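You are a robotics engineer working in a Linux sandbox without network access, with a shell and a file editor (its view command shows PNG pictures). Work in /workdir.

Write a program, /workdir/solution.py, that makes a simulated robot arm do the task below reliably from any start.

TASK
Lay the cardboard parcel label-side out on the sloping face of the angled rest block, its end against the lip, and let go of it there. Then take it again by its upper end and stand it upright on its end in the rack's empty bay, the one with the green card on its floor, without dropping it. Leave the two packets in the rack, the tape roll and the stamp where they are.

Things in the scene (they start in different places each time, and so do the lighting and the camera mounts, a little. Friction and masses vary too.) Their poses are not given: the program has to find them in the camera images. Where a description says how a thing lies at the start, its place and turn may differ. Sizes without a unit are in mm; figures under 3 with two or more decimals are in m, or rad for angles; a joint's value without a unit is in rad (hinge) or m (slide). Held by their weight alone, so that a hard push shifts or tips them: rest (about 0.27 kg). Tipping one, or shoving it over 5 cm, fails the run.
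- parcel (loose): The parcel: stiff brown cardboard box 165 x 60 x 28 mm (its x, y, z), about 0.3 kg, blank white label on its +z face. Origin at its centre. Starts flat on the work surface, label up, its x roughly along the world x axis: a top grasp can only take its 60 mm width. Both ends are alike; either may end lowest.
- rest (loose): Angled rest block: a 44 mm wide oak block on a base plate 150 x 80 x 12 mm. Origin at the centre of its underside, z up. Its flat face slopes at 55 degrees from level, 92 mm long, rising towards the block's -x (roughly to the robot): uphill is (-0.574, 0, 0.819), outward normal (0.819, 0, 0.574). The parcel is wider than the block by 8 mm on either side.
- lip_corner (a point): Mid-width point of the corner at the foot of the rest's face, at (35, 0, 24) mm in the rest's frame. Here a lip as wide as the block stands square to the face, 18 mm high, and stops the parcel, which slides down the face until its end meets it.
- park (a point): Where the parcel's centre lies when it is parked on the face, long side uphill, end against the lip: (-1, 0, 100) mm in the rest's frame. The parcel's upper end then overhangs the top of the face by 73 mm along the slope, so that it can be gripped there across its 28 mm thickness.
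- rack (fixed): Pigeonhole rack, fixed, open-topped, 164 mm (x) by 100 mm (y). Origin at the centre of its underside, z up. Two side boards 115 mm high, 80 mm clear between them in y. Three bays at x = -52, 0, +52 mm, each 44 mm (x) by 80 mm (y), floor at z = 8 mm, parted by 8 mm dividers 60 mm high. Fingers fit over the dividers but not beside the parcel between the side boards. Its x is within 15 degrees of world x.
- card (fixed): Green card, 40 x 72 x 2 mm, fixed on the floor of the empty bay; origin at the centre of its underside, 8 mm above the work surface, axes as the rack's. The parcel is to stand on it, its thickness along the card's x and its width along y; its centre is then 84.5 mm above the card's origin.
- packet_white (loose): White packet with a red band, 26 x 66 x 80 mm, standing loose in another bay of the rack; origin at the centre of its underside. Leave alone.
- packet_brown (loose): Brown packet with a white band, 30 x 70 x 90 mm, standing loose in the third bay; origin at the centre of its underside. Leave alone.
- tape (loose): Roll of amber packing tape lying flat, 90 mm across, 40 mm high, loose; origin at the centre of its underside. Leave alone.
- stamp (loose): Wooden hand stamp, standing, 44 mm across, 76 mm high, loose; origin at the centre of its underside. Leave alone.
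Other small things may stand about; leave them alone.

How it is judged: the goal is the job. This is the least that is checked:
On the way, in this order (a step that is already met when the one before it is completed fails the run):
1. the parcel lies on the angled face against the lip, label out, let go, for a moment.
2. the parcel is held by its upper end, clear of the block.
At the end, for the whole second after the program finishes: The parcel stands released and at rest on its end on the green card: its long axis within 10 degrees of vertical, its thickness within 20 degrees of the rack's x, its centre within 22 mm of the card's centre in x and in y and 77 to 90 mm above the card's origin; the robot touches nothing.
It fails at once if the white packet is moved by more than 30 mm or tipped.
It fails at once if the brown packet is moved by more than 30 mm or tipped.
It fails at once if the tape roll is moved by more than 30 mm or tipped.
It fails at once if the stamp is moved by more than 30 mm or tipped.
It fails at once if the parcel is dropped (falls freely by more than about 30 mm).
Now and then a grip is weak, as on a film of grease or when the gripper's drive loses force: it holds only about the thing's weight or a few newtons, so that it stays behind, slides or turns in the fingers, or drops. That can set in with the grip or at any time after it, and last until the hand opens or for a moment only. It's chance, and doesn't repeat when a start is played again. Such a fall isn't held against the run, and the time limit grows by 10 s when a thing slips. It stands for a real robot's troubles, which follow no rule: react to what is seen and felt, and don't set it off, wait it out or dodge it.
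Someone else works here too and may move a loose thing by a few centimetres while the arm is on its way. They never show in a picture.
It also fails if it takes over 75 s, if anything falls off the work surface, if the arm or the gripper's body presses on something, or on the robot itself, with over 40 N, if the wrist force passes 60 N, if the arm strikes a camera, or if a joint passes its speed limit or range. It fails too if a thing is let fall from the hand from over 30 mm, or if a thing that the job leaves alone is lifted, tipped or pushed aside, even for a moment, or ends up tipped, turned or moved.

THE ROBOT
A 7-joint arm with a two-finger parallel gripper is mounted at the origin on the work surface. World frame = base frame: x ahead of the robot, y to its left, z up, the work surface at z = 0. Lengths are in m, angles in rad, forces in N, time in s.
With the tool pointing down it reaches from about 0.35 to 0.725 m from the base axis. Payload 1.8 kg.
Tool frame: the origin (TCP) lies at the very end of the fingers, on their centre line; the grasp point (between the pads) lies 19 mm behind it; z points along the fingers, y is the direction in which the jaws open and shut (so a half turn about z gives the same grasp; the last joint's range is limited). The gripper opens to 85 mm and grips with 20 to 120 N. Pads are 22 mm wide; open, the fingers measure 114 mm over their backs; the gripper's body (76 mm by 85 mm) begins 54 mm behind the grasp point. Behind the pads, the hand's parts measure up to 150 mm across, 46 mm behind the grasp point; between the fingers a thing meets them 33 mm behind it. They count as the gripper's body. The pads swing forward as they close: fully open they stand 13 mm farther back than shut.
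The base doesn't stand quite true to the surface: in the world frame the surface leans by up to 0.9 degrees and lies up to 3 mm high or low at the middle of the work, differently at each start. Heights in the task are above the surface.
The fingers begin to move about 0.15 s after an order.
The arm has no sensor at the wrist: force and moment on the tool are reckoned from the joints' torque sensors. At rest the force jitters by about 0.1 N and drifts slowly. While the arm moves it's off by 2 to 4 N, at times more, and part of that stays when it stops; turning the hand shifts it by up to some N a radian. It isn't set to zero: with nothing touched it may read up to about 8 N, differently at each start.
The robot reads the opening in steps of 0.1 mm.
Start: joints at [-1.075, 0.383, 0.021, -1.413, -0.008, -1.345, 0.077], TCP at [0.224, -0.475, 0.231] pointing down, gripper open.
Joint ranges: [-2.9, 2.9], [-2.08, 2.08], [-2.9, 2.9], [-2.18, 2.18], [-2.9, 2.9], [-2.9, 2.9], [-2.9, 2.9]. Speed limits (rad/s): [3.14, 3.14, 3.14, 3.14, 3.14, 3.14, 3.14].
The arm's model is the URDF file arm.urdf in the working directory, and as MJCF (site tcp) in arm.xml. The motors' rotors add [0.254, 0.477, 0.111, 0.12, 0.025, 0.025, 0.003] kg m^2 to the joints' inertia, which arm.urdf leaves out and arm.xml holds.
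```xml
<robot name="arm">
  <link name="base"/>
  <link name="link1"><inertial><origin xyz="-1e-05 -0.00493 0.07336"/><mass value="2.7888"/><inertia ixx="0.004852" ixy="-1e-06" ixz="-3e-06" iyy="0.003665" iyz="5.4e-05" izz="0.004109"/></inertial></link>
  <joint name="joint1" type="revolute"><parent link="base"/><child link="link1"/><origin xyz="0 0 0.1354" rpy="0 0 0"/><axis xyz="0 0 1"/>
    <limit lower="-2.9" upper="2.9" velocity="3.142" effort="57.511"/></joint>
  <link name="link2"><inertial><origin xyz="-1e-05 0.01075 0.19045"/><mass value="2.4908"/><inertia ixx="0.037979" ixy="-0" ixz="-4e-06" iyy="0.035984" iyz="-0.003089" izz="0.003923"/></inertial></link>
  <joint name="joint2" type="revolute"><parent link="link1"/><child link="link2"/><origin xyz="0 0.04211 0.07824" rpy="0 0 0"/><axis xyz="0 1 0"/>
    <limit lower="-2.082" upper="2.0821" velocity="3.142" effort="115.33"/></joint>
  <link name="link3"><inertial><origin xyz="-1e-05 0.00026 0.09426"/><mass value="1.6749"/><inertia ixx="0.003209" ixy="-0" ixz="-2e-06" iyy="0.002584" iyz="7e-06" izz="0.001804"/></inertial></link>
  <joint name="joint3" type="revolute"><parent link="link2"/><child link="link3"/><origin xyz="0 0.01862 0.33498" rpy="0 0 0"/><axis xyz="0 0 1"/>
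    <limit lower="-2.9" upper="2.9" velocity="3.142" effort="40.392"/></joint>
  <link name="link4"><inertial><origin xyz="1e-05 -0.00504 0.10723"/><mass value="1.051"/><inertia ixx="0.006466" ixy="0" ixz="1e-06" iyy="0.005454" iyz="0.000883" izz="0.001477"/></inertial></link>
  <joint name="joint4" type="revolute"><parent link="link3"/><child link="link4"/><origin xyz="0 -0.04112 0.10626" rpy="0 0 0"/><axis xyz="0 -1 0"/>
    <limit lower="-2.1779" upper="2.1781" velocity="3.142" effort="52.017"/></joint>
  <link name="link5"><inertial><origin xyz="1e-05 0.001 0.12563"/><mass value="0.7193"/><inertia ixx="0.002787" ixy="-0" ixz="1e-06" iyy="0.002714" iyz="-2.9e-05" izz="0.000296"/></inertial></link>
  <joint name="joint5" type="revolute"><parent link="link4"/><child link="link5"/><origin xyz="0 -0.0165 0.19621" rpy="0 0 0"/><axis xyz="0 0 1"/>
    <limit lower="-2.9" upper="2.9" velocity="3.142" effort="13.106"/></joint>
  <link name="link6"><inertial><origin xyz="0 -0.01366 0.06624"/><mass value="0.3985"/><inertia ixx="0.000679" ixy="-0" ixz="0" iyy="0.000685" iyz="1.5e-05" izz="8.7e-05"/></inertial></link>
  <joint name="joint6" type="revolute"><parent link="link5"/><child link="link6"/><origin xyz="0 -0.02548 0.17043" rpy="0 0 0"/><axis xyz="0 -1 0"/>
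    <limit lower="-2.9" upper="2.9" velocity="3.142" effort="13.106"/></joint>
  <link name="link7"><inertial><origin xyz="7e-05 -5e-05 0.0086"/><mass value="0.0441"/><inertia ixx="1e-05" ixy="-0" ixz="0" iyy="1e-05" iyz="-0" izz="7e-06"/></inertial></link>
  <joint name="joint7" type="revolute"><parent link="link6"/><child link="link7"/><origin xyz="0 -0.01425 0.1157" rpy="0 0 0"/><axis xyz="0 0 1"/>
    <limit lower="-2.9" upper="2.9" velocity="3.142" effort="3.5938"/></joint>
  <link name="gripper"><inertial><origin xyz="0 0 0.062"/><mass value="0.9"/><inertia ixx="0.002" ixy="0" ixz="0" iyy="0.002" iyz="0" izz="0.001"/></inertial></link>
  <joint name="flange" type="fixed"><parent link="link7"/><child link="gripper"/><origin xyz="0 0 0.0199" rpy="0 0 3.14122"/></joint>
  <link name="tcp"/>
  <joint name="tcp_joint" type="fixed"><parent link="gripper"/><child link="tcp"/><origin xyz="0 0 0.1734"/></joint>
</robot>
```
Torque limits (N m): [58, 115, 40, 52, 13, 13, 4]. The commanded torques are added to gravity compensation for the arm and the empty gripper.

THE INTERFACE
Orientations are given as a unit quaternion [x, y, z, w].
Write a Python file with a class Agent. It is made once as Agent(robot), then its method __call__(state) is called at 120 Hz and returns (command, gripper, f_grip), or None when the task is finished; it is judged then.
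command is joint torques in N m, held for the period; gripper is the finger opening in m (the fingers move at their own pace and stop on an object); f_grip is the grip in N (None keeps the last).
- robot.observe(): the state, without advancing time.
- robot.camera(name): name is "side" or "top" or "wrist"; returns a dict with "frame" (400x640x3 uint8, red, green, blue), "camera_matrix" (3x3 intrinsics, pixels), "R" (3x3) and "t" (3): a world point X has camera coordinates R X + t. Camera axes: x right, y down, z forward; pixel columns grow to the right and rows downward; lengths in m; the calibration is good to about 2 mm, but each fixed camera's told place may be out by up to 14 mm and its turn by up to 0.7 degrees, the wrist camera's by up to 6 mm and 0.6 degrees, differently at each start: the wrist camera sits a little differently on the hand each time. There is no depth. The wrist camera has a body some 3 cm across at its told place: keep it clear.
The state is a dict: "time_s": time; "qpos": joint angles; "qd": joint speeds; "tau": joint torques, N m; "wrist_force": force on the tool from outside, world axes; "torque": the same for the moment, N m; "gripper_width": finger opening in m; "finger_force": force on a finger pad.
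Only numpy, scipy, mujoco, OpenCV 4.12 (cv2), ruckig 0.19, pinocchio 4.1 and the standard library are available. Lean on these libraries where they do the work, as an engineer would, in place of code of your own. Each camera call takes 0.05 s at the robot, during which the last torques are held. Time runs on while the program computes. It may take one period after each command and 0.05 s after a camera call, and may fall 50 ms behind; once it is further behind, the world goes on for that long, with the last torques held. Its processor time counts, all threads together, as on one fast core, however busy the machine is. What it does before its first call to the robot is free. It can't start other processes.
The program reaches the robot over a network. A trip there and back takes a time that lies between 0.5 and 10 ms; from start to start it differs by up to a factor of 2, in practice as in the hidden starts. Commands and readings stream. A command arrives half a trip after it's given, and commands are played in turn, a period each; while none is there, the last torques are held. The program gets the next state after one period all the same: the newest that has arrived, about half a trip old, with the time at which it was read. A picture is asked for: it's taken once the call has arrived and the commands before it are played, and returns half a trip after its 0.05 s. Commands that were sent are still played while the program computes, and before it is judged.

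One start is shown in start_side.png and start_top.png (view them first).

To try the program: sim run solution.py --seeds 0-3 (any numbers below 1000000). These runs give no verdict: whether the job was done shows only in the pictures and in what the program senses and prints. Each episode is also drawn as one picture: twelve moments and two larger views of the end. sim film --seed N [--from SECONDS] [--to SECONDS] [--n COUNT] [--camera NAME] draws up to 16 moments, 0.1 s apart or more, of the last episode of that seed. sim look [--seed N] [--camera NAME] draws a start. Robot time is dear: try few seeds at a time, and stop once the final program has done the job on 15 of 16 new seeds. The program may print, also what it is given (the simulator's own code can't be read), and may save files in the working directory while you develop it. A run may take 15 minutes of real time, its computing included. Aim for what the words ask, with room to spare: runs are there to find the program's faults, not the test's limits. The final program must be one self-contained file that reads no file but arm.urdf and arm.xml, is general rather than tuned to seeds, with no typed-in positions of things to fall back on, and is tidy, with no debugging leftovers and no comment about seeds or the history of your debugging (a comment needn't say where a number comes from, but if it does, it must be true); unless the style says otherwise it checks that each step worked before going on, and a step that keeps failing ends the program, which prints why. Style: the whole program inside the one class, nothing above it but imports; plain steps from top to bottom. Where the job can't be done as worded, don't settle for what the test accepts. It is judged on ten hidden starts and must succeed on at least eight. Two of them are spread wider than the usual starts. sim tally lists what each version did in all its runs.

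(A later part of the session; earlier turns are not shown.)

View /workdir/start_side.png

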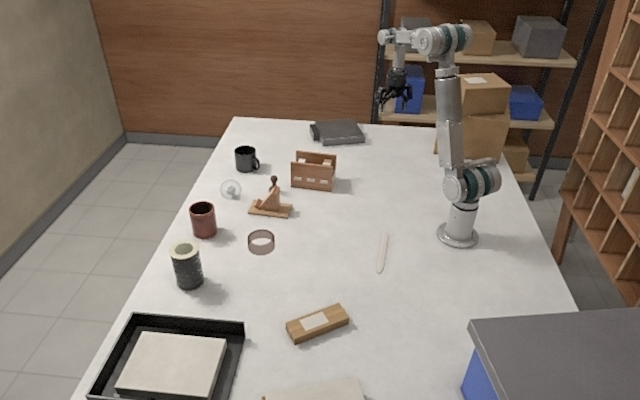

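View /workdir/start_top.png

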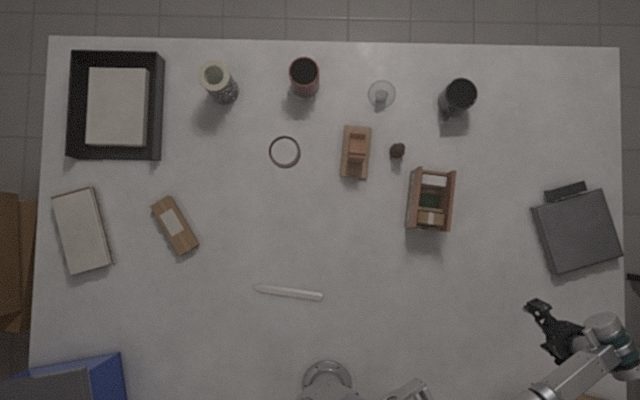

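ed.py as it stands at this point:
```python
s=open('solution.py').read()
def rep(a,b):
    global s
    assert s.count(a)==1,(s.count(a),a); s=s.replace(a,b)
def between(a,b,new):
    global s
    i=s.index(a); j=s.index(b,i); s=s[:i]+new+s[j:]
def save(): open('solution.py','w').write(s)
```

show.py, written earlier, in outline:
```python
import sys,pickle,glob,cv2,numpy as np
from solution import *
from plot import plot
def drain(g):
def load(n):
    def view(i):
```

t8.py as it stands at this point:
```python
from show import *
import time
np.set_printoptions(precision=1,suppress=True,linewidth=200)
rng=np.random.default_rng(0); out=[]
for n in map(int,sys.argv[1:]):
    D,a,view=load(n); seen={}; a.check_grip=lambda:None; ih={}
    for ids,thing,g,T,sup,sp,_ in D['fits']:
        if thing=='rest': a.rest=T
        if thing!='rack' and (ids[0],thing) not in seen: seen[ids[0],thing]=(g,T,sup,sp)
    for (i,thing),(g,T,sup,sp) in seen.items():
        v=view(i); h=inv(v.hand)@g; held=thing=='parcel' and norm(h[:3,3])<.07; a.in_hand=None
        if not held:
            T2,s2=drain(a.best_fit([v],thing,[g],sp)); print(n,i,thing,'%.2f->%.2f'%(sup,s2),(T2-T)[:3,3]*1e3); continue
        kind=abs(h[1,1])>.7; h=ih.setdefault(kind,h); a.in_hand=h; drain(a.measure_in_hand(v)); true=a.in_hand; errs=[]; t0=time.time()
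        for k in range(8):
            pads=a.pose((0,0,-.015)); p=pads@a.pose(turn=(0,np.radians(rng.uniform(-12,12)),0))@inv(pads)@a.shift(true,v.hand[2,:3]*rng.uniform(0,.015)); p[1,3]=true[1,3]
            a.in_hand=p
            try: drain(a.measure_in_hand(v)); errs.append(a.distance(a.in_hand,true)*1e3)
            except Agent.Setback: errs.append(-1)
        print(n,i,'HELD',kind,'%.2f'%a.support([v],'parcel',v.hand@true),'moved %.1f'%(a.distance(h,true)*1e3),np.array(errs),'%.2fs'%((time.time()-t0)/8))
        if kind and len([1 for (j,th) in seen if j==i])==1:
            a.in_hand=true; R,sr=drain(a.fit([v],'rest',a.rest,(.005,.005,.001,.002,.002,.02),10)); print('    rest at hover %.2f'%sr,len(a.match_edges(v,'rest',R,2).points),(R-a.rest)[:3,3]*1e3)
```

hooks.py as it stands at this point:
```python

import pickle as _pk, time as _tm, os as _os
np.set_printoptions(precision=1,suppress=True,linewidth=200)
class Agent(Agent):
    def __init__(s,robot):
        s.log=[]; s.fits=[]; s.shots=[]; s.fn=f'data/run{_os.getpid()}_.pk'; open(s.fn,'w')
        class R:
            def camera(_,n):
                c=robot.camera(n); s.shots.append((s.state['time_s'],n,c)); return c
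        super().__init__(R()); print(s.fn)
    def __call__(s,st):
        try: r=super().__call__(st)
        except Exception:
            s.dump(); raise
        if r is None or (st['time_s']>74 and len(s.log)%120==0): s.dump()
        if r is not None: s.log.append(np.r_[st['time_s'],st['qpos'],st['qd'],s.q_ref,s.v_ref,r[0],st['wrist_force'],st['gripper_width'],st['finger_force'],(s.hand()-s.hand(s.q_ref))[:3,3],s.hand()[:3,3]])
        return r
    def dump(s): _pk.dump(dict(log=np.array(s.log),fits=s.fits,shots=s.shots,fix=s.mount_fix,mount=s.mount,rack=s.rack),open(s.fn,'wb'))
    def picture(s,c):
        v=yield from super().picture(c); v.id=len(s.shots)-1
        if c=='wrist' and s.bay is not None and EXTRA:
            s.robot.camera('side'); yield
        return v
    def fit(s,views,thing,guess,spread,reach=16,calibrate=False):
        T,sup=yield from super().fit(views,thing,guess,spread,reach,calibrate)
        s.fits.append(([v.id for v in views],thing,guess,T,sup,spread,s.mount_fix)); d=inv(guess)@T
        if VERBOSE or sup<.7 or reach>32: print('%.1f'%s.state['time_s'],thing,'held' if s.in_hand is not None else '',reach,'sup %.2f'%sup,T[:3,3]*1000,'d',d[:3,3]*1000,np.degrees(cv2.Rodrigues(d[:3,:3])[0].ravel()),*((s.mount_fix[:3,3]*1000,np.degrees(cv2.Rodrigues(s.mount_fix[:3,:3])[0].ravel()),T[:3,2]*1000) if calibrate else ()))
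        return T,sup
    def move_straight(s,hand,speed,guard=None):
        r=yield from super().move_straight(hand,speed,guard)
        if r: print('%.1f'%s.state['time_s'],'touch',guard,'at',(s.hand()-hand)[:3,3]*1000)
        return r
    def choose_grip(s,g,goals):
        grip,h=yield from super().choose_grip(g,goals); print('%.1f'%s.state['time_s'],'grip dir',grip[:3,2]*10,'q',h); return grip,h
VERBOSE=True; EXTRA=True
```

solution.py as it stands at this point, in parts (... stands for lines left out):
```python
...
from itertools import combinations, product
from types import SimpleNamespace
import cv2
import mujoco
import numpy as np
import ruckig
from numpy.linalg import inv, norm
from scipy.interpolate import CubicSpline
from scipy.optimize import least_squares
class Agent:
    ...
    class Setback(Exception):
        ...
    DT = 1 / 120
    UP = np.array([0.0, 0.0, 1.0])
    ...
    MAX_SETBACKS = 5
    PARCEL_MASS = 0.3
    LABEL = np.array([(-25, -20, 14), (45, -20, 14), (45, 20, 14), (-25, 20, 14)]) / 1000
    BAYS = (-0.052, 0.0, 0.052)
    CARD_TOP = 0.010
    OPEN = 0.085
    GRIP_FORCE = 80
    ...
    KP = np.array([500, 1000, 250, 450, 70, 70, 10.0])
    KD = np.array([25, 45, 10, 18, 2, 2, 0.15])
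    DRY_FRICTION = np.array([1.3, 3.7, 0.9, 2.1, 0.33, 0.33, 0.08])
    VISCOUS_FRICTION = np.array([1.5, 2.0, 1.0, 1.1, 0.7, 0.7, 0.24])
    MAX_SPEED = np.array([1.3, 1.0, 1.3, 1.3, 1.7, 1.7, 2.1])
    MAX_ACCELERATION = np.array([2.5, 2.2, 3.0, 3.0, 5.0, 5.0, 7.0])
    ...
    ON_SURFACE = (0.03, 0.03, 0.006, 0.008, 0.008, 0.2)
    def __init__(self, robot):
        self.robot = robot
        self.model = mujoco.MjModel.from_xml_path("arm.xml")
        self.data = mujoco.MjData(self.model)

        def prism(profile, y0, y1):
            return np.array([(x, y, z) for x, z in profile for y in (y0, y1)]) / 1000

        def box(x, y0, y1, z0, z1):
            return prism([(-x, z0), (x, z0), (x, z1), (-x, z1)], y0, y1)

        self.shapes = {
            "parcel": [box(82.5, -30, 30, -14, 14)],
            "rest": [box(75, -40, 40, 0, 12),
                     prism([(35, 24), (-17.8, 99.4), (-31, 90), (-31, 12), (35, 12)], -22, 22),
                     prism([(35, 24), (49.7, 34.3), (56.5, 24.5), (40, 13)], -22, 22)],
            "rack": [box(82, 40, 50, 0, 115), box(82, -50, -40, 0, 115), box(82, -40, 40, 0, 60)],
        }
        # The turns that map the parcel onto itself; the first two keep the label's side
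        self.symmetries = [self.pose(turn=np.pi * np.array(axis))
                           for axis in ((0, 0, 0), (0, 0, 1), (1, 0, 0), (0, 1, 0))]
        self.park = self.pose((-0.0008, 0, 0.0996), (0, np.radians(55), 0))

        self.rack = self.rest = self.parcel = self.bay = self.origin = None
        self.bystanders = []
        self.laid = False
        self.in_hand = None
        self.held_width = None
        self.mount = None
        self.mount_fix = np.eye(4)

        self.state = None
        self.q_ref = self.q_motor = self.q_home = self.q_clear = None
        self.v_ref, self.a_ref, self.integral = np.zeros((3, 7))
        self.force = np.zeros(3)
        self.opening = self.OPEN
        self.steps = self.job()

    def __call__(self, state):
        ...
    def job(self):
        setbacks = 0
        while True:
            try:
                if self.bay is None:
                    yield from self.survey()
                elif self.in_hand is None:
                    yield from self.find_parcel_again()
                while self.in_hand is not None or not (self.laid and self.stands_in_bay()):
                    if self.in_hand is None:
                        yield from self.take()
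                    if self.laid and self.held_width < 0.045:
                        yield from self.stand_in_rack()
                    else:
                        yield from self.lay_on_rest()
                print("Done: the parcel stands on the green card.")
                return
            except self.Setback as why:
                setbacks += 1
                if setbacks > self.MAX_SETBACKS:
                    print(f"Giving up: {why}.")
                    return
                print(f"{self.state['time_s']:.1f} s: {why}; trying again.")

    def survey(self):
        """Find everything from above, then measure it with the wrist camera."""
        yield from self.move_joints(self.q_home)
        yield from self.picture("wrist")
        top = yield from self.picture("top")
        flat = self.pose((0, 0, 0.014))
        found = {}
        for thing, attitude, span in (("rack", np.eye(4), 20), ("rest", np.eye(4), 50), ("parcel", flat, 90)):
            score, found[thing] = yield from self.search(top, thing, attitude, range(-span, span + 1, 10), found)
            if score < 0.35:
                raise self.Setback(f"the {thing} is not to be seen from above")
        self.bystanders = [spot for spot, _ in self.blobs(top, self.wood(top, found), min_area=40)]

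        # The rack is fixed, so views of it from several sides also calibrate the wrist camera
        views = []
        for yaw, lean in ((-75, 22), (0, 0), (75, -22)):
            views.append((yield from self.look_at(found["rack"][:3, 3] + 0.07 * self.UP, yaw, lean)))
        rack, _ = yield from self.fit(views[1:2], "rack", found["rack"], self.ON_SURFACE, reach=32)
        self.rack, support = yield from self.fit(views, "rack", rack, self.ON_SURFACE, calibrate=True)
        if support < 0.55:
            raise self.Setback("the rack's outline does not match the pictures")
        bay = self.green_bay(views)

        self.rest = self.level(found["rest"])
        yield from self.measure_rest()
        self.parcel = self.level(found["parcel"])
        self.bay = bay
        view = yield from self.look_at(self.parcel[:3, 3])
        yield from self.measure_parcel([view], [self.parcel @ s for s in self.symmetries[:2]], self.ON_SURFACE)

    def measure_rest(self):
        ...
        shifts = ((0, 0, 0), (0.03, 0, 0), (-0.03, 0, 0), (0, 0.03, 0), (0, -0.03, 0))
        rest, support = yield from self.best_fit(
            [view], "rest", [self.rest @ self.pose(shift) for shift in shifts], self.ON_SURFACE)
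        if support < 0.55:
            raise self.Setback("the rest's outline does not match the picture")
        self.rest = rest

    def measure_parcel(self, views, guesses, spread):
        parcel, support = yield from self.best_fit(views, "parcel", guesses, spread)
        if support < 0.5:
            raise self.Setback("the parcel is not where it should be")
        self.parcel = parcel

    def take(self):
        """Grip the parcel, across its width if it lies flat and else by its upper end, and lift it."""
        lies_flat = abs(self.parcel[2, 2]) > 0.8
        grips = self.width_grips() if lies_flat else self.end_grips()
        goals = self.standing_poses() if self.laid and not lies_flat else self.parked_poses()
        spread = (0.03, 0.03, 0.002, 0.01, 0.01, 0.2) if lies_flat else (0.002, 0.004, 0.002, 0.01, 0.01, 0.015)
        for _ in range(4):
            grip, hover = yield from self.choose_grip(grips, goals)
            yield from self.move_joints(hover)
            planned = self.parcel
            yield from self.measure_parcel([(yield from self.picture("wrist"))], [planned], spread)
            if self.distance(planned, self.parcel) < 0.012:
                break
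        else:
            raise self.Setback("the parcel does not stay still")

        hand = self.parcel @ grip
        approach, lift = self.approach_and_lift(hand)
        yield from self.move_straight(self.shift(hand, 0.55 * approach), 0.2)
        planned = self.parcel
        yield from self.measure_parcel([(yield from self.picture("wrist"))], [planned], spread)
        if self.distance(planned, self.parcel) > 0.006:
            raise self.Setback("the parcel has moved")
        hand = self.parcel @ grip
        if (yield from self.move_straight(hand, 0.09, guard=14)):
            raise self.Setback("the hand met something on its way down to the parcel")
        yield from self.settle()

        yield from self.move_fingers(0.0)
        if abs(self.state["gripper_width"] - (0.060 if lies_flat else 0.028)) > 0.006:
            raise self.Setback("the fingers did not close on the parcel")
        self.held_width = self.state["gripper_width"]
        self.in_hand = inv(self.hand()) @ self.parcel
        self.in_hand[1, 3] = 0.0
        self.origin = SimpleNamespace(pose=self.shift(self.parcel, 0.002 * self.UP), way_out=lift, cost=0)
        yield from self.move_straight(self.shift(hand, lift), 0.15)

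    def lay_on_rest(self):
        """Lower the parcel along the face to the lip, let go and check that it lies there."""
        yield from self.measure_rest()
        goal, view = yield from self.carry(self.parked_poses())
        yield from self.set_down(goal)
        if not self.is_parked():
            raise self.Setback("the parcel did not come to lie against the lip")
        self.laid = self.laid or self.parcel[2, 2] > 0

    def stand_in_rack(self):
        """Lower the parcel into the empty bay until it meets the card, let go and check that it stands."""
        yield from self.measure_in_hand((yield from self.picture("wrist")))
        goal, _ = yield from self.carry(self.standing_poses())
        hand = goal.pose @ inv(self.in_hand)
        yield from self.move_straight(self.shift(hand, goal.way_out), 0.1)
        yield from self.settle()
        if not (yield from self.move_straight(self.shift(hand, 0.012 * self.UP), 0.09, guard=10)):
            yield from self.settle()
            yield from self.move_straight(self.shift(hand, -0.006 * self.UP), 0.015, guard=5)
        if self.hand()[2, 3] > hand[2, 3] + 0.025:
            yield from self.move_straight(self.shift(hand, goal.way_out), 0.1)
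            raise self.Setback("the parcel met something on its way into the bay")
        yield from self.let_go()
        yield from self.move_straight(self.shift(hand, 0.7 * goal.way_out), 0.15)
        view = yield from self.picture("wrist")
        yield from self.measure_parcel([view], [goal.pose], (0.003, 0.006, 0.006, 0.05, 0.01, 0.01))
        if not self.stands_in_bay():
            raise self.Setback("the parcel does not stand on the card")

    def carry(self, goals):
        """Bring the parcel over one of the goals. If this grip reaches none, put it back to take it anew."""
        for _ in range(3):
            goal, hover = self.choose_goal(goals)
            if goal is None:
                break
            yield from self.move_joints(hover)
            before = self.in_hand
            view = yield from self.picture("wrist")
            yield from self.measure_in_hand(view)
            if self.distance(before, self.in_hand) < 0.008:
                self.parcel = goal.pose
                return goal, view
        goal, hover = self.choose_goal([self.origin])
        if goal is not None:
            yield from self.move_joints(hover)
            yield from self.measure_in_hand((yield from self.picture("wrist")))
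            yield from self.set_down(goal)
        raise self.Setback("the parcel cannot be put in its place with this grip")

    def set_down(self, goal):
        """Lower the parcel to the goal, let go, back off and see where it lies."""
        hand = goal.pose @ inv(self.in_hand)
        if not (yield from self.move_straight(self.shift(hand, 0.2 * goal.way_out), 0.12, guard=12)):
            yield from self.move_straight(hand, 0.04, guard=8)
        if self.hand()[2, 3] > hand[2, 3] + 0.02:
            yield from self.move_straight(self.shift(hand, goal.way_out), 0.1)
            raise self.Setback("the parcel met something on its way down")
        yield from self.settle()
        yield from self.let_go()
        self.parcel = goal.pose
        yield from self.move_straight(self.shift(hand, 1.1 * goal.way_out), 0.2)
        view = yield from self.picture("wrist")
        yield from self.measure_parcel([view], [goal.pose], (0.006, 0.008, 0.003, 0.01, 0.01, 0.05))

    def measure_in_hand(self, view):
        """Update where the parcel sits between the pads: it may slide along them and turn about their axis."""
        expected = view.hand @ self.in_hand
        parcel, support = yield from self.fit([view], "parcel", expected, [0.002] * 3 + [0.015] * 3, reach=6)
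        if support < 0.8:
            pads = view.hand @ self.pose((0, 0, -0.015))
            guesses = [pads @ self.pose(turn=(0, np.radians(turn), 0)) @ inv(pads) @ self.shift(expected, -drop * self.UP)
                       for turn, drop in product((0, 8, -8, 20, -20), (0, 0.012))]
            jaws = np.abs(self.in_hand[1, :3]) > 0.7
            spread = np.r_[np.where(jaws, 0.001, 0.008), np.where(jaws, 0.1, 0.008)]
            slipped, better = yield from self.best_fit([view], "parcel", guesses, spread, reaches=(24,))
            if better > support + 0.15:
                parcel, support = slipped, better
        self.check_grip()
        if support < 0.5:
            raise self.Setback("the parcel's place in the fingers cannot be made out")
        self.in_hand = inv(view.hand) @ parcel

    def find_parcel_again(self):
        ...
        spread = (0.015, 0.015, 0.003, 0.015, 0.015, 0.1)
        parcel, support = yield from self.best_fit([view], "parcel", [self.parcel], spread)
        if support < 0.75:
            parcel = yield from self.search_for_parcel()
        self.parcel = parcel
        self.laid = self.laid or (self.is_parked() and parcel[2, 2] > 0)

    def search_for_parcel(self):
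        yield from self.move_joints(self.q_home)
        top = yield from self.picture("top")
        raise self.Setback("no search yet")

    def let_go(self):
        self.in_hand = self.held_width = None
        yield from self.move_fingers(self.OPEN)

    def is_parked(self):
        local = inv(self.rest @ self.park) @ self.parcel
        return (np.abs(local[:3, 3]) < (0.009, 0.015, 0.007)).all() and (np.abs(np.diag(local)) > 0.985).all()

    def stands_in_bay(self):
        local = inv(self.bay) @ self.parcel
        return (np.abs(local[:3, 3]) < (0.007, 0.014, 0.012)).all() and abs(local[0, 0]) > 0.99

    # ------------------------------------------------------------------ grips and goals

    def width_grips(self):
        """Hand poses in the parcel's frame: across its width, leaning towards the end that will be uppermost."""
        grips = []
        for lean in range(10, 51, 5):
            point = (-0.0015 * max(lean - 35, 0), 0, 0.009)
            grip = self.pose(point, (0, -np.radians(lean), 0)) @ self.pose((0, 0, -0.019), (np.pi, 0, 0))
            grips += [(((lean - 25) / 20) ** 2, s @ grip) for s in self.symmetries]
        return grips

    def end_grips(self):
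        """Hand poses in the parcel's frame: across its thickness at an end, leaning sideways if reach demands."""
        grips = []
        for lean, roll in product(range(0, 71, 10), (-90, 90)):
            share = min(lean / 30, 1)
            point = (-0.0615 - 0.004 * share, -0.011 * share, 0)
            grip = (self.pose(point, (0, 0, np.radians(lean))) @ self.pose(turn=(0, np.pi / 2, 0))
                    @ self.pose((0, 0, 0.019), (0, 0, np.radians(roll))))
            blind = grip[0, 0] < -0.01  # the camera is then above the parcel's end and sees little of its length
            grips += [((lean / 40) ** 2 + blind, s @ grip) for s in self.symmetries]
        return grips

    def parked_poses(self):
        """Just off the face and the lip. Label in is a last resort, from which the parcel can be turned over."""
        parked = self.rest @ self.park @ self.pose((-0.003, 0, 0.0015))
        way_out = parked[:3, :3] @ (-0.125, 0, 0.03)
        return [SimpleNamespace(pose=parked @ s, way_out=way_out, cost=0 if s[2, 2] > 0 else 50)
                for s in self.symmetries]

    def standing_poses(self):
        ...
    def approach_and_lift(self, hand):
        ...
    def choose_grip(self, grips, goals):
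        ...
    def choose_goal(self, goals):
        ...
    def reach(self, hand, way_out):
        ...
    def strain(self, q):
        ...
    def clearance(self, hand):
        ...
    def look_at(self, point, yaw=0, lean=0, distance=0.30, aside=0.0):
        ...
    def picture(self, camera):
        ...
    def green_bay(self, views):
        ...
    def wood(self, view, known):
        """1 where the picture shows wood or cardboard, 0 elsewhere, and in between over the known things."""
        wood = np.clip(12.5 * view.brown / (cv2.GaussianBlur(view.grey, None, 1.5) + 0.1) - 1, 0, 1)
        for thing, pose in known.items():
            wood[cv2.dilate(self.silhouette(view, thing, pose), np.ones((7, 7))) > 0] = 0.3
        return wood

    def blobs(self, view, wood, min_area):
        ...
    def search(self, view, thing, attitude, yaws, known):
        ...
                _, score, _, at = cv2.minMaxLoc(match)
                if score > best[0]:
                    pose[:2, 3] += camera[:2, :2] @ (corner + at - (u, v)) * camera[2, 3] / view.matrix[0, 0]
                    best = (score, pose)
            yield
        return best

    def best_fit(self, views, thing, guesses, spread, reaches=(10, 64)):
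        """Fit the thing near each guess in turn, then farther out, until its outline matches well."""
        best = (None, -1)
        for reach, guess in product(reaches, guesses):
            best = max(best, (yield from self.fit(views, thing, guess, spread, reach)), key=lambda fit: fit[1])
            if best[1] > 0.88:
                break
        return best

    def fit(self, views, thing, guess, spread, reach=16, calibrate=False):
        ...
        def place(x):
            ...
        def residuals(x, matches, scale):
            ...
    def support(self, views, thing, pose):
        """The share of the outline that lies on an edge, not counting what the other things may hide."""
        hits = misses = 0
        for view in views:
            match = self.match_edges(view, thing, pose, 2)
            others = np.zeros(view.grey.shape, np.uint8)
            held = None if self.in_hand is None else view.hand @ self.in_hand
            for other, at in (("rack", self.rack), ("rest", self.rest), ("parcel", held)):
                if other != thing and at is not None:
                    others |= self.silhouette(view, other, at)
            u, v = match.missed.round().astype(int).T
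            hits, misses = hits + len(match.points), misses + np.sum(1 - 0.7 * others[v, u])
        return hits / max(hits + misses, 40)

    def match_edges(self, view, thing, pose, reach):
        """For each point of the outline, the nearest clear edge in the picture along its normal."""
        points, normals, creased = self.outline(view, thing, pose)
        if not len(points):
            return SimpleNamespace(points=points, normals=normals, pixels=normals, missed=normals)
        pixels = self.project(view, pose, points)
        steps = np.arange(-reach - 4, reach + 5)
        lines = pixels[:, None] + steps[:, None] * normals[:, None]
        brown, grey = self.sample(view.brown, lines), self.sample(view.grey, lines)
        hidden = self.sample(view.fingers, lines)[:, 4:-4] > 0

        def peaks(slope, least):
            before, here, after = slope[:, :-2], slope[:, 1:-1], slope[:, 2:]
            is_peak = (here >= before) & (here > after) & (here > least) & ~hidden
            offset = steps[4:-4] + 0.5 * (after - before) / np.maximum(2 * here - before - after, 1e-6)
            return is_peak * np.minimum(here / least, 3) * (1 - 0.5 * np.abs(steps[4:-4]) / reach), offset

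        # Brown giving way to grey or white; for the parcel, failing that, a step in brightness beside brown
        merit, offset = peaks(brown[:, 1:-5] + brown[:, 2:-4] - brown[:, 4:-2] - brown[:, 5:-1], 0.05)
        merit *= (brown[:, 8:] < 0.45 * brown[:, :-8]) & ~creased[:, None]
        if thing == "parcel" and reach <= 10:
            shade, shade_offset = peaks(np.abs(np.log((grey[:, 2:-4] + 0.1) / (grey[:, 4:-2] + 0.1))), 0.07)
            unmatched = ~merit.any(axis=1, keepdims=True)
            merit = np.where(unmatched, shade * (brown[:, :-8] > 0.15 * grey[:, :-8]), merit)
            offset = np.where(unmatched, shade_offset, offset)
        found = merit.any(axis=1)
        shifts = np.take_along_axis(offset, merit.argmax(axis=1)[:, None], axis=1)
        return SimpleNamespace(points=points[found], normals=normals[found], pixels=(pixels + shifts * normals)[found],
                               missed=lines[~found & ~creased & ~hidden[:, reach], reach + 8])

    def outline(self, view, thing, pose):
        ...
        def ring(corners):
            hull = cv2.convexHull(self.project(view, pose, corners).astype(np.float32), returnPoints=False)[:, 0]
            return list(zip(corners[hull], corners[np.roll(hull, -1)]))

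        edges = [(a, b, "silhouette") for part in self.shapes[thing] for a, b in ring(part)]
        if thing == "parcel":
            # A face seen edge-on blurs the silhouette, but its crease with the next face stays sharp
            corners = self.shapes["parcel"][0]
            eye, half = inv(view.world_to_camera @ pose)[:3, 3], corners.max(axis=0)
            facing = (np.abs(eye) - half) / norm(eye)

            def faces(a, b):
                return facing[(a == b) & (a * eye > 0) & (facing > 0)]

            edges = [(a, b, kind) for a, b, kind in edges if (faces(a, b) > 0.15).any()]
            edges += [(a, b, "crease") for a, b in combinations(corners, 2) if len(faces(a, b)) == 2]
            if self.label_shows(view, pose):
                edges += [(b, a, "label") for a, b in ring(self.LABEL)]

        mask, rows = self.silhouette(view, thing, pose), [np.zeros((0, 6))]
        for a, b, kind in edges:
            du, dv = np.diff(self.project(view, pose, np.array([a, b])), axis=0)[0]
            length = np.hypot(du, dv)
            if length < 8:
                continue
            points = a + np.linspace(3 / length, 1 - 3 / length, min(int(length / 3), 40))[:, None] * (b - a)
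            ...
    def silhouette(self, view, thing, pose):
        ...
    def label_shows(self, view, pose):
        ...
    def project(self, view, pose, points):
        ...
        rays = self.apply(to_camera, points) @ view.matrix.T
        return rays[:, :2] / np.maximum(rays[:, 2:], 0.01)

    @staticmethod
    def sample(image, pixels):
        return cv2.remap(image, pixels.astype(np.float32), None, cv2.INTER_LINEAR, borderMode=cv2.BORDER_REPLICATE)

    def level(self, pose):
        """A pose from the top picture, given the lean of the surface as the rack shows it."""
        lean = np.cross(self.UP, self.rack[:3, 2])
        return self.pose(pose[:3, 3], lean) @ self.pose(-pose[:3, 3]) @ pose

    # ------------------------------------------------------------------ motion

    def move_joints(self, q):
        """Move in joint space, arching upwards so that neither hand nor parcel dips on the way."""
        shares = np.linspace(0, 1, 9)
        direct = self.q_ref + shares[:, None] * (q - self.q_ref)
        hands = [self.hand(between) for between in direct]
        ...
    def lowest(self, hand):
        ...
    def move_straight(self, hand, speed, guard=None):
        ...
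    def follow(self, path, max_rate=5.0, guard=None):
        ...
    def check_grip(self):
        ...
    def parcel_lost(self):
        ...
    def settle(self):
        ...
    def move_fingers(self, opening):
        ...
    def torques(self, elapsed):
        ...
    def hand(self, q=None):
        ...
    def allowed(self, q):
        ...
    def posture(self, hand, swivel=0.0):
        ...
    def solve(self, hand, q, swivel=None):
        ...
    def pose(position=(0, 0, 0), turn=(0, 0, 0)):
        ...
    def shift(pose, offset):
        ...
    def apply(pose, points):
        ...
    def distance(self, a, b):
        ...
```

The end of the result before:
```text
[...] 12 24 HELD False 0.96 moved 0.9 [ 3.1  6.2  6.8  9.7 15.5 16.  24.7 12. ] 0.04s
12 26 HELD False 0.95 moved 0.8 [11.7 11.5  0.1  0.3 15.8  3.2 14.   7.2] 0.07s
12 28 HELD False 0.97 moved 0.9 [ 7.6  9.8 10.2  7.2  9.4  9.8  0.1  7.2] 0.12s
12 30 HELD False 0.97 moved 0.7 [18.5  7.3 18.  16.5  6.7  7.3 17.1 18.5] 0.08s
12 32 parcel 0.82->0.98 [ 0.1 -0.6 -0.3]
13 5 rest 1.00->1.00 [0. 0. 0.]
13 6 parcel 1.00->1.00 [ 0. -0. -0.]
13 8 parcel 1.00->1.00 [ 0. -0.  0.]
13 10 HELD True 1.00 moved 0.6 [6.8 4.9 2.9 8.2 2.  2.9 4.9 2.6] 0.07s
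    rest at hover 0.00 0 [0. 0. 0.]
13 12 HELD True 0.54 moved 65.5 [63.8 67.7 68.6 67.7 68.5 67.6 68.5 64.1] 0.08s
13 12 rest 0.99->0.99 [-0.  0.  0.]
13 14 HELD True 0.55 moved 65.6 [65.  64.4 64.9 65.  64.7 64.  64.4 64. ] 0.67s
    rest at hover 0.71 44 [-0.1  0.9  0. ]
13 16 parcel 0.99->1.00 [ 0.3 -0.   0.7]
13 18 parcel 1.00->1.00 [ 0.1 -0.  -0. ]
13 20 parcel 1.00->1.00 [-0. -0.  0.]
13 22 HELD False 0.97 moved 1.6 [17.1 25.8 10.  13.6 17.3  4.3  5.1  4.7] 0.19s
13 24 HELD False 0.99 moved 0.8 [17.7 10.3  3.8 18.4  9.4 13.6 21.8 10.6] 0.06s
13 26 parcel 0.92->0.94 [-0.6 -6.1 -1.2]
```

```bash
cd /workdir; python3 - <<'E'
from ed import *
rep("min(int(length / 3), 40)","min(int(length / 2), 20)")
rep("reaches=(10, 64)","reaches=(16, 6, 64)")
rep("best[1] > 0.88","best[1] > 0.95")
rep('''                if other != thing and at is not None:''','''                if other != thing and at is not None and (held is None or thing != "parcel"):''')
rep("        if support < 0.8:\n            pads","        if support < 0.95:\n            pads")
rep("better > support + 0.15","better > support + 0.07")
rep('''if support < 0.5:
            raise self.Setback("the parcel's place''','''if support < 0.65:
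            raise self.Setback("the parcel's place''')
rep('''            u, v = match.missed.round().astype(int).T
            hits, misses = hits + len(match.points), misses + np.sum(1 - 0.7 * others[v, u])''','''            u, v = match.missed.round().astype(int).T
            hits += len(match.points)
            misses += np.sum(np.where(match.missed_crease | (others[v, u] > 0), 0.4, 1.0))''')
rep("pixels=normals, missed=normals)","pixels=normals, missed=normals,\n                                   missed_crease=creased)")
rep("missed=lines[~found & ~creased & ~hidden[:, reach], reach + 8])","missed=lines[missed, reach + 8], missed_crease=creased[missed])")
rep("        found = merit.any(axis=1)\n","        found = merit.any(axis=1)\n        missed = ~found & ~hidden[:, reach]\n")
save()
E
sed -i 's/norm(h\[:3,3\])<.07/norm(h[:3,3])<.07 and D["log"][np.searchsorted(D["log"][:,0],v.t),39]<.07/' t8.py; python3 t8.py 1 10 11 12 13
```

```text
1 5 rest 0.99->0.98 [-0.1  0.  -0.2]
1 6 parcel 1.00->1.00 [-0.   0.   0.2]
1 8 parcel 1.00->1.00 [0.  0.  0.2]
1 10 HELD True 1.00 moved 1.9 [2.  2.6 1.9 2.1 2.3 1.7 1.6 1.8] 0.05s
1 10 rest 1.00->0.99 [-0.   0.2  0.4]
1 12 HELD True 1.00 moved 2.1 [2.  2.8 3.2 2.3 2.3 1.8 2.3 2.2] 0.08s
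    rest at hover 0.58 25 [-0.5  1.3  0.1]
1 14 parcel 0.92->1.00 [0.  0.  0.2]
1 16 parcel 0.81->0.89 [ 0.7 -0.   0.8]
1 18 HELD False 0.94 moved 4.1 [3.1 5.1 3.  3.  5.1 5.2 3.1 3.1] 0.07s
1 20 HELD False 0.99 moved 3.4 [1.2 5.8 0.8 0.9 6.2 0.9 0.9 1.1] 0.11s
1 22 parcel 0.36->0.95 [-0.1  1.4  1. ]
10 5 rest 1.00->1.00 [-0.1 -0.  -0. ]
10 6 parcel 1.00->1.00 [-0.   0.   0.2]
10 8 parcel 1.00->1.00 [ 0.  -0.   0.3]
10 10 parcel 1.00->1.00 [0.  0.  0.1]
10 12 HELD True 1.00 moved 1.7 [2.6 2.8 5.3 2.2 2.4 1.9 2.2 1.6] 0.06s
10 12 rest 0.94->0.92 [0.  0.2 0.5]
10 14 HELD True 1.00 moved 1.9 [1.7 2.2 2.3 1.9 2.8 1.6 2.9 1.5] 0.08s
    rest at hover 0.61 28 [-0.1  1.7  0. ]
10 16 parcel 0.99->1.00 [ 0.1 -0.1  0.1]
10 18 parcel 0.98->0.98 [ 0.3  0.4 -0.4]
10 20 parcel 0.99->0.98 [ 0.3  0.9 -0.7]
10 22 HELD False 0.96 moved 2.1 [0.6 0.7 1.5 0.6 1.  0.7 0.8 1.4] 0.08s
10 24 HELD False 0.94 moved 1.6 [1.3 0.9 1.3 1.3 0.9 0.7 1.1 1.3] 0.47s
10 26 parcel 0.55->0.90 [ 0.5  1.1 -1.3]
11 5 rest 1.00->1.00 [ 0. -0.  0.]
11 6 parcel 1.00->0.95 [ 0.  -0.   0.1]
11 8 parcel 0.98->1.00 [-0.  0. -0.]
11 10 parcel 0.96->0.99 [-0.1 -0.  -0.1]
11 12 HELD True 0.99 moved 3.1 [2.  1.7 1.6 1.8 1.6 1.6 1.7 1.7] 0.08s
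11 12 rest 0.99->0.99 [0.  0.2 0.4]
11 14 HELD True 1.00 moved 3.1 [1.7 2.4 1.7 2.1 2.2 1.9 1.  1. ] 0.10s
    rest at hover 0.65 26 [1.1 1.1 0. ]
11 16 parcel 0.99->1.00 [ 0.   0.1 -0.1]
11 18 parcel 0.78->0.91 [ 0.3 -0.9 -0.1]
11 20 parcel 0.87->0.92 [ 0.5 -1.1 -0.5]
11 22 HELD False 0.90 moved 1.7 [0.6 1.8 0.5 1.7 0.9 1.9 0.1 1.3] 0.56s
11 24 HELD False 0.98 moved 1.8 [16.   0.9  0.3  0.8  0.5  1.3  0.5  0.5] 0.07s
11 26 parcel 0.85->0.88 [-0.5 -0.9 -1.3]
12 5 rest 1.00->1.00 [-0. -0.  0.]
12 6 parcel 0.13->1.00 [-3.4 32.4  1.1]
12 8 parcel 1.00->1.00 [0.  0.  0.2]
12 10 parcel 0.93->1.00 [0.1 0.  0.1]
12 12 HELD True 1.00 moved 1.3 [0.3 1.  1.8 1.  1.5 1.2 1.3 0.9] 0.07s
12 12 rest 0.99->1.00 [0.1 0.4 0.4]
12 14 HELD True 1.00 moved 1.4 [1.3 1.5 1.6 1.6 0.9 0.9 0.8 1.6] 0.06s
    rest at hover 0.89 42 [-0.9 -0.1 -0. ]
12 16 parcel 0.99->0.96 [0.9 0.  1.9]
12 18 parcel 0.90->1.00 [ 0.1  0.2 -0.2]
12 20 parcel 0.96->1.00 [ 0.4  1.1 -0.4]
12 22 HELD False 0.95 moved 1.1 [0.3 0.6 0.2 0.2 0.3 0.3 0.3 7.1] 0.17s
12 24 HELD False 0.89 moved 1.0 [ 0.6  0.5  0.3 16.1  0.7  0.5  0.4  7.2] 0.57s
12 26 HELD False 0.87 moved 0.8 [ 0.3 13.2  7.3  7.3  7.3  1.8  0.2 13.2] 0.48s
12 28 HELD False 0.90 moved 0.9 [ 7.2  7.3  9.7  9.8  0.3  9.7  0.3 13.2] 0.57s
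12 30 HELD False 0.90 moved 0.7 [ 3.5  1.8  2.1  2.2  1.8 16.8  1.9  2.2] 0.51s
12 32 parcel 0.82->0.91 [ 0.1 -0.5 -0.3]
13 5 rest 1.00->1.00 [-0.  0. -0.]
13 6 parcel 1.00->1.00 [ 0.  -0.1  0.2]
13 8 parcel 1.00->1.00 [-0.  -0.   0.2]
13 10 parcel 1.00->1.00 [ 0.  -0.   0.1]
13 12 HELD True 1.00 moved 1.7 [3.1 3.2 1.5 3.5 2.2 2.2 2.1 4.1] 0.07s
13 12 rest 0.99->0.99 [-0.   0.1  0.4]
13 14 HELD True 0.97 moved 2.2 [3.2 1.6 1.8 7.5 4.6 1.7 0.5 5.5] 0.08s
    rest at hover 0.53 22 [-0.2  0.9  0. ]
13 16 parcel 0.99->1.00 [ 0.3 -0.1  0.8]
13 18 parcel 1.00->0.95 [ 0.1 -0.  -0.1]
13 20 parcel 1.00->0.99 [ 0. -0. -0.]
13 22 HELD False 0.98 moved 1.1 [ 1.9 17.2 29.1  6.9  7.4 15.8  7.9  4.3] 0.15s
13 24 HELD False 0.99 moved 0.9 [ 5.1 21.  14.5 11.1  1.9  3.8 27.5  6.2] 0.08s
13 26 parcel 0.92->0.85 [-0.7 -6.  -0.9]
```

```bash
cd /workdir; python3 - <<'E'
from ed import *
between("    def search_for_parcel","    def let_go",'''    def search_for_parcel(self):
        """Find a fallen parcel from above and confirm its pose, flat or propped up, with the wrist camera."""
        yield from self.move_joints(self.q_home)
        top = yield from self.picture("top")
        known = {"rack": self.shift(self.rack, -self.top_error)}
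        score, rest = yield from self.search(top, "rest", np.eye(4), range(-60, 61, 10), known)
        known["rest"] = self.shift(self.rest, -self.top_error)
        if score > 0.7:
            known["rest"] = rest
            if norm(rest[:2, 3] + self.top_error[:2] - self.rest[:2, 3]) > 0.02:
                self.rest = self.from_top(rest)

        # On the rest or in the rack the parcel hardly shows from above, so those places are tried in any case
        candidates = [(0.42, self.rest @ self.park), (0.41, self.bay)]
        candidates.sort(key=lambda candidate: norm(candidate[1][:3, 3] - self.parcel[:3, 3]))
        for height, turn in ((0.014, (0, 0, 0)), (0.014, (180, 0, 0)), (0.03, (90, 0, 0)), (0.0825, (0, 90, 0))):
            attitude = self.pose((0, 0, height), np.radians(turn))
            score, pose = yield from self.search(top, "parcel", attitude, range(-90, 90, 10), known)
            if score > 0.2:
                candidates.append((score, self.from_top(pose)))

        tried = []
        for _, pose in sorted(candidates, key=lambda candidate: -round(candidate[0], 1)):
            point = np.r_[pose[:2, 3], 0.06]
            views = next((views for at, views in tried if norm(at - point) < 0.06), [])
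            if not views:
                for lean in (-18, 18):
                    views.append((yield from self.look_at(point, lean=lean, distance=0.33)))
                tried.append((point, views))
            guesses = [pose]
            if abs(pose[2, 0]) < 0.1:
                guesses += [self.shift(pose @ self.pose(turn=tilt * pose[:3, :3].T @ np.cross(self.UP, pose[:3, 0])),
                                       0.0825 * abs(np.sin(tilt)) * self.UP)
                            for tilt in np.radians((15, -15, 35, -35, 55, -55))]
            parcel, _ = yield from self.best_fit(views, "parcel", guesses, [0.03] * 3 + [0.25] * 3, reaches=(32,))
            parcel, support = yield from self.best_fit(
                views, "parcel", [parcel @ s for s in self.symmetries], [0.005] * 3 + [0.05] * 3, reaches=(6,))
            if support > 0.72:
                return parcel
        raise self.Setback("the parcel is nowhere to be seen")

''')
rep('''        candidates = [(0.42, self.rest @ self.park), (0.41, self.bay)]''','''        candidates = [(0.45, self.rest @ self.park), (0.45, self.bay)]''')
rep("-round(candidate[0], 1)","-candidate[0]")
between("    def level(self","    # ------------------------------------------------------------------ motion",'''    def from_top(self, pose):
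        """A pose from the top picture, corrected for that camera's error and the surface's lean as the rack shows them."""
        lean = np.cross(self.UP, self.rack[:3, 2])
        return self.pose(pose[:3, 3] + self.top_error, lean) @ self.pose(-pose[:3, 3]) @ pose

''')
rep('''        self.rest = self.level(found["rest"])''','''        self.top_error = (self.rack - found["rack"])[:3, 3] * (1, 1, 0)
        self.rest = self.from_top(found["rest"])''')
rep('self.level(found["parcel"])','self.from_top(found["parcel"])')
rep('''        self.bystanders = []
''','''        self.bystanders = []
        self.top_error = np.zeros(3)
        self.bumps = 0
''')
rep('''        yield from self.move_joints(self.q_home)
        yield from self.picture("wrist")
''','''        self.bystanders = []
        yield from self.move_joints(self.q_home)
        yield from self.picture("wrist")
''')
rep('''np.ones((7, 7))) > 0] = 0.3
''','''np.ones((7, 7))) > 0] = 0.3
        for spot in self.bystanders:
            cv2.circle(wood, self.project(view, np.eye(4), spot[None])[0].astype(int).tolist(), 12, 0.3, -1)
''')
rep('''            misses += np.sum(np.where(match.missed_crease | (others[v, u] > 0), 0.4, 1.0))
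''','''            misses += np.sum(np.where(match.missed_crease | (others[v, u] > 0), 0.4, 1.0))
            if thing == "parcel" and self.label_shows(view, pose @ self.symmetries[2]):
                # The plain face is turned to the camera, so its middle must not be white
                middle = self.project(view, pose @ self.symmetries[2], self.LABEL * (0.4, 0.4, 1))[None]
                misses += 40 * np.mean(self.sample(view.brown, middle) < 0.08 * self.sample(view.grey, middle))
''')
rep('''        yield from self.measure_parcel([view], [goal.pose], (0.006, 0.008, 0.003, 0.01, 0.01, 0.05))''','''        guesses = [goal.pose @ s for s in self.symmetries]
        yield from self.measure_parcel([view], guesses, (0.006, 0.008, 0.003, 0.01, 0.01, 0.05))''')
rep("if self.laid and self.held_width < 0.045:","if self.laid and self.held_width < 0.045 and self.bumps < 2:")
rep('''            raise self.Setback("the parcel met something on its way into the bay")''','''            self.bumps += 1
            raise self.Setback("the parcel met something on its way into the bay")''')
rep('''        self.held_width = self.state["gripper_width"]
''','''        self.held_width, self.bumps = self.state["gripper_width"], 0
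''')
rep("+ blind, s @ grip","+ 2 * blind, s @ grip")
rep('''        goal, view = yield from self.carry(self.parked_poses())
''','''        before, support_before = yield from self.rest_from_side()
        goal = yield from self.carry(self.parked_poses())
        after, support = yield from self.rest_from_side()
        if min(support_before, support) > 0.6 and norm((after - before)[:2, 3]) > 0.009:
            raise self.Setback("the rest has moved")
''')
rep('''    def measure_parcel(self''','''    def rest_from_side(self):
        """The rest as the side camera sees it: not exact, but good for noticing that it has moved."""
        view = yield from self.picture("side")
        return (yield from self.fit([view], "rest", self.rest, (0.03, 0.03, 1e-4, 1e-4, 1e-4, 0.02)))

    def measure_parcel(self''')
rep("goal, _ = yield from self.carry","goal = yield from self.carry")
rep('''            view = yield from self.picture("wrist")
            yield from self.measure_in_hand(view)
            if self.distance(before''','''            yield from self.measure_in_hand((yield from self.picture("wrist")))
            if self.distance(before''')
rep("return goal, view","return goal")
save()
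E
cat > t9.py <<'E'
from show import *
np.set_printoptions(precision=1,suppress=True,linewidth=200)
for n in map(int,sys.argv[1:]):
    D,a,view=load(n); a.rest=[f[3] for f in D['fits'] if f[1]=='rest'][-1]
    for i,(t,nm,c) in enumerate(D['shots']):
        if nm=='side' and 12<t<20:
            v=view(i); print(n,'%.1f'%t,end=' ')
            for sh in ((0,0,0),(.025,0,0),(0,-.025,0)):
                T,s=drain(a.fit([v],'rest',a.shift(a.rest,sh),(0.03,0.03,1e-4,1e-4,1e-4,.02))); print('%.2f'%s,len(a.outline(v,'rest',T)[0]),(T-a.rest)[:2,3]*1e3,end=' | ')
            print()
E
python3 t9.py 1 10 11 12 13
python3 - <<'E'
h=open('hooks.py').read()
h=h.replace("VERBOSE=True; EXTRA=True","VERBOSE=False; EXTRA=False").replace("if VERBOSE or sup<.7 or reach>32:","if VERBOSE or calibrate:")
h=h.replace("    def dump(s)","""    def best_fit(s,views,thing,guesses,spread,**k):
        T,sup=yield from super().best_fit(views,thing,guesses,spread,**k)
        if sup<.85 or norm((T-guesses[0])[:3,3])>.006: print('%.1f'%s.state['time_s'],'best',thing,'sup %.2f'%sup,T[:3,3]*1000,'up',T[2,:3]*10,'d',(T-guesses[0])[:3,3]*1000)
        return T,sup
    def measure_in_hand(s,v):
        b=s.in_hand; yield from super().measure_in_hand(v)
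        if s.distance(b,s.in_hand)>.004: print('%.1f'%s.state['time_s'],'in-hand moved %.1f'%(s.distance(b,s.in_hand)*1e3))
    def stands_in_bay(s):
        r=super().stands_in_bay()
        if r: s.final=(inv(s.bay)@s.parcel)[:3,3]*1e3
        return r
    def dump(s)""")
h=h.replace("        if r is None or","""        if r is None: print('final',getattr(s,'final',None))
        if INJECT and r is not None:
            k,dt,dur,op=INJECT
            if s.held_width and not getattr(s,'was',0): s.grips=getattr(s,'grips',[])+[st['time_s']]; s.w0=s.held_width
            s.was=s.held_width; G=getattr(s,'grips',[])
            if len(G)>=k and 0<st['time_s']-G[k-1]-dt<dur: r=(r[0],s.w0+op,r[2])
        if r is None or""")
open('hooks.py','w').write(h)
E
cat > go.sh <<'E'
(cat solution.py hooks.py; echo "INJECT=${2:-None}") > dev.py; sim run dev.py --seeds $1
E
```

```text
1 15.3 0.76 68 [-5.1 19.7] | 0.76 68 [-4.9 19.4] | 0.76 68 [-5.1 19.6] | 
1 17.0 1.00 68 [-5.4 20.1] | 1.00 68 [-5.2 19.9] | 1.00 68 [-5.4 20.1] | 
10 15.0 0.95 56 [-5.5 -0.3] | 0.95 56 [-5.4 -0. ] | 0.95 56 [-5.5 -0.6] | 
10 16.7 1.00 56 [-6.3  0.2] | 1.00 56 [-6.1  0.4] | 1.00 56 [-6.3 -0.2] | 
11 16.6 0.72 64 [19.9 23.2] | 0.72 65 [20.1 23. ] | 0.72 64 [19.9 23.1] | 
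11 18.1 1.00 66 [18.7 24.1] | 1.00 66 [18.9 23.9] | 1.00 66 [18.7 24. ] | 
12 15.4 0.69 64 [  3.3 -12.6] | 0.69 64 [  3.6 -13. ] | 0.69 64 [  3.3 -12.7] | 
12 17.3 1.00 64 [  2.7 -12.6] | 1.00 64 [  3. -13.] | 1.00 64 [  2.6 -12.7] | 
13 15.3 0.79 66 [-0.5 14. ] | 0.79 66 [-0.2 14. ] | 0.79 66 [-0.3 13.6] | 
13 17.1 1.00 67 [-1.5 14.6] | 1.00 66 [-1.2 14.6] | 1.00 67 [-1.4 14.3] |
```

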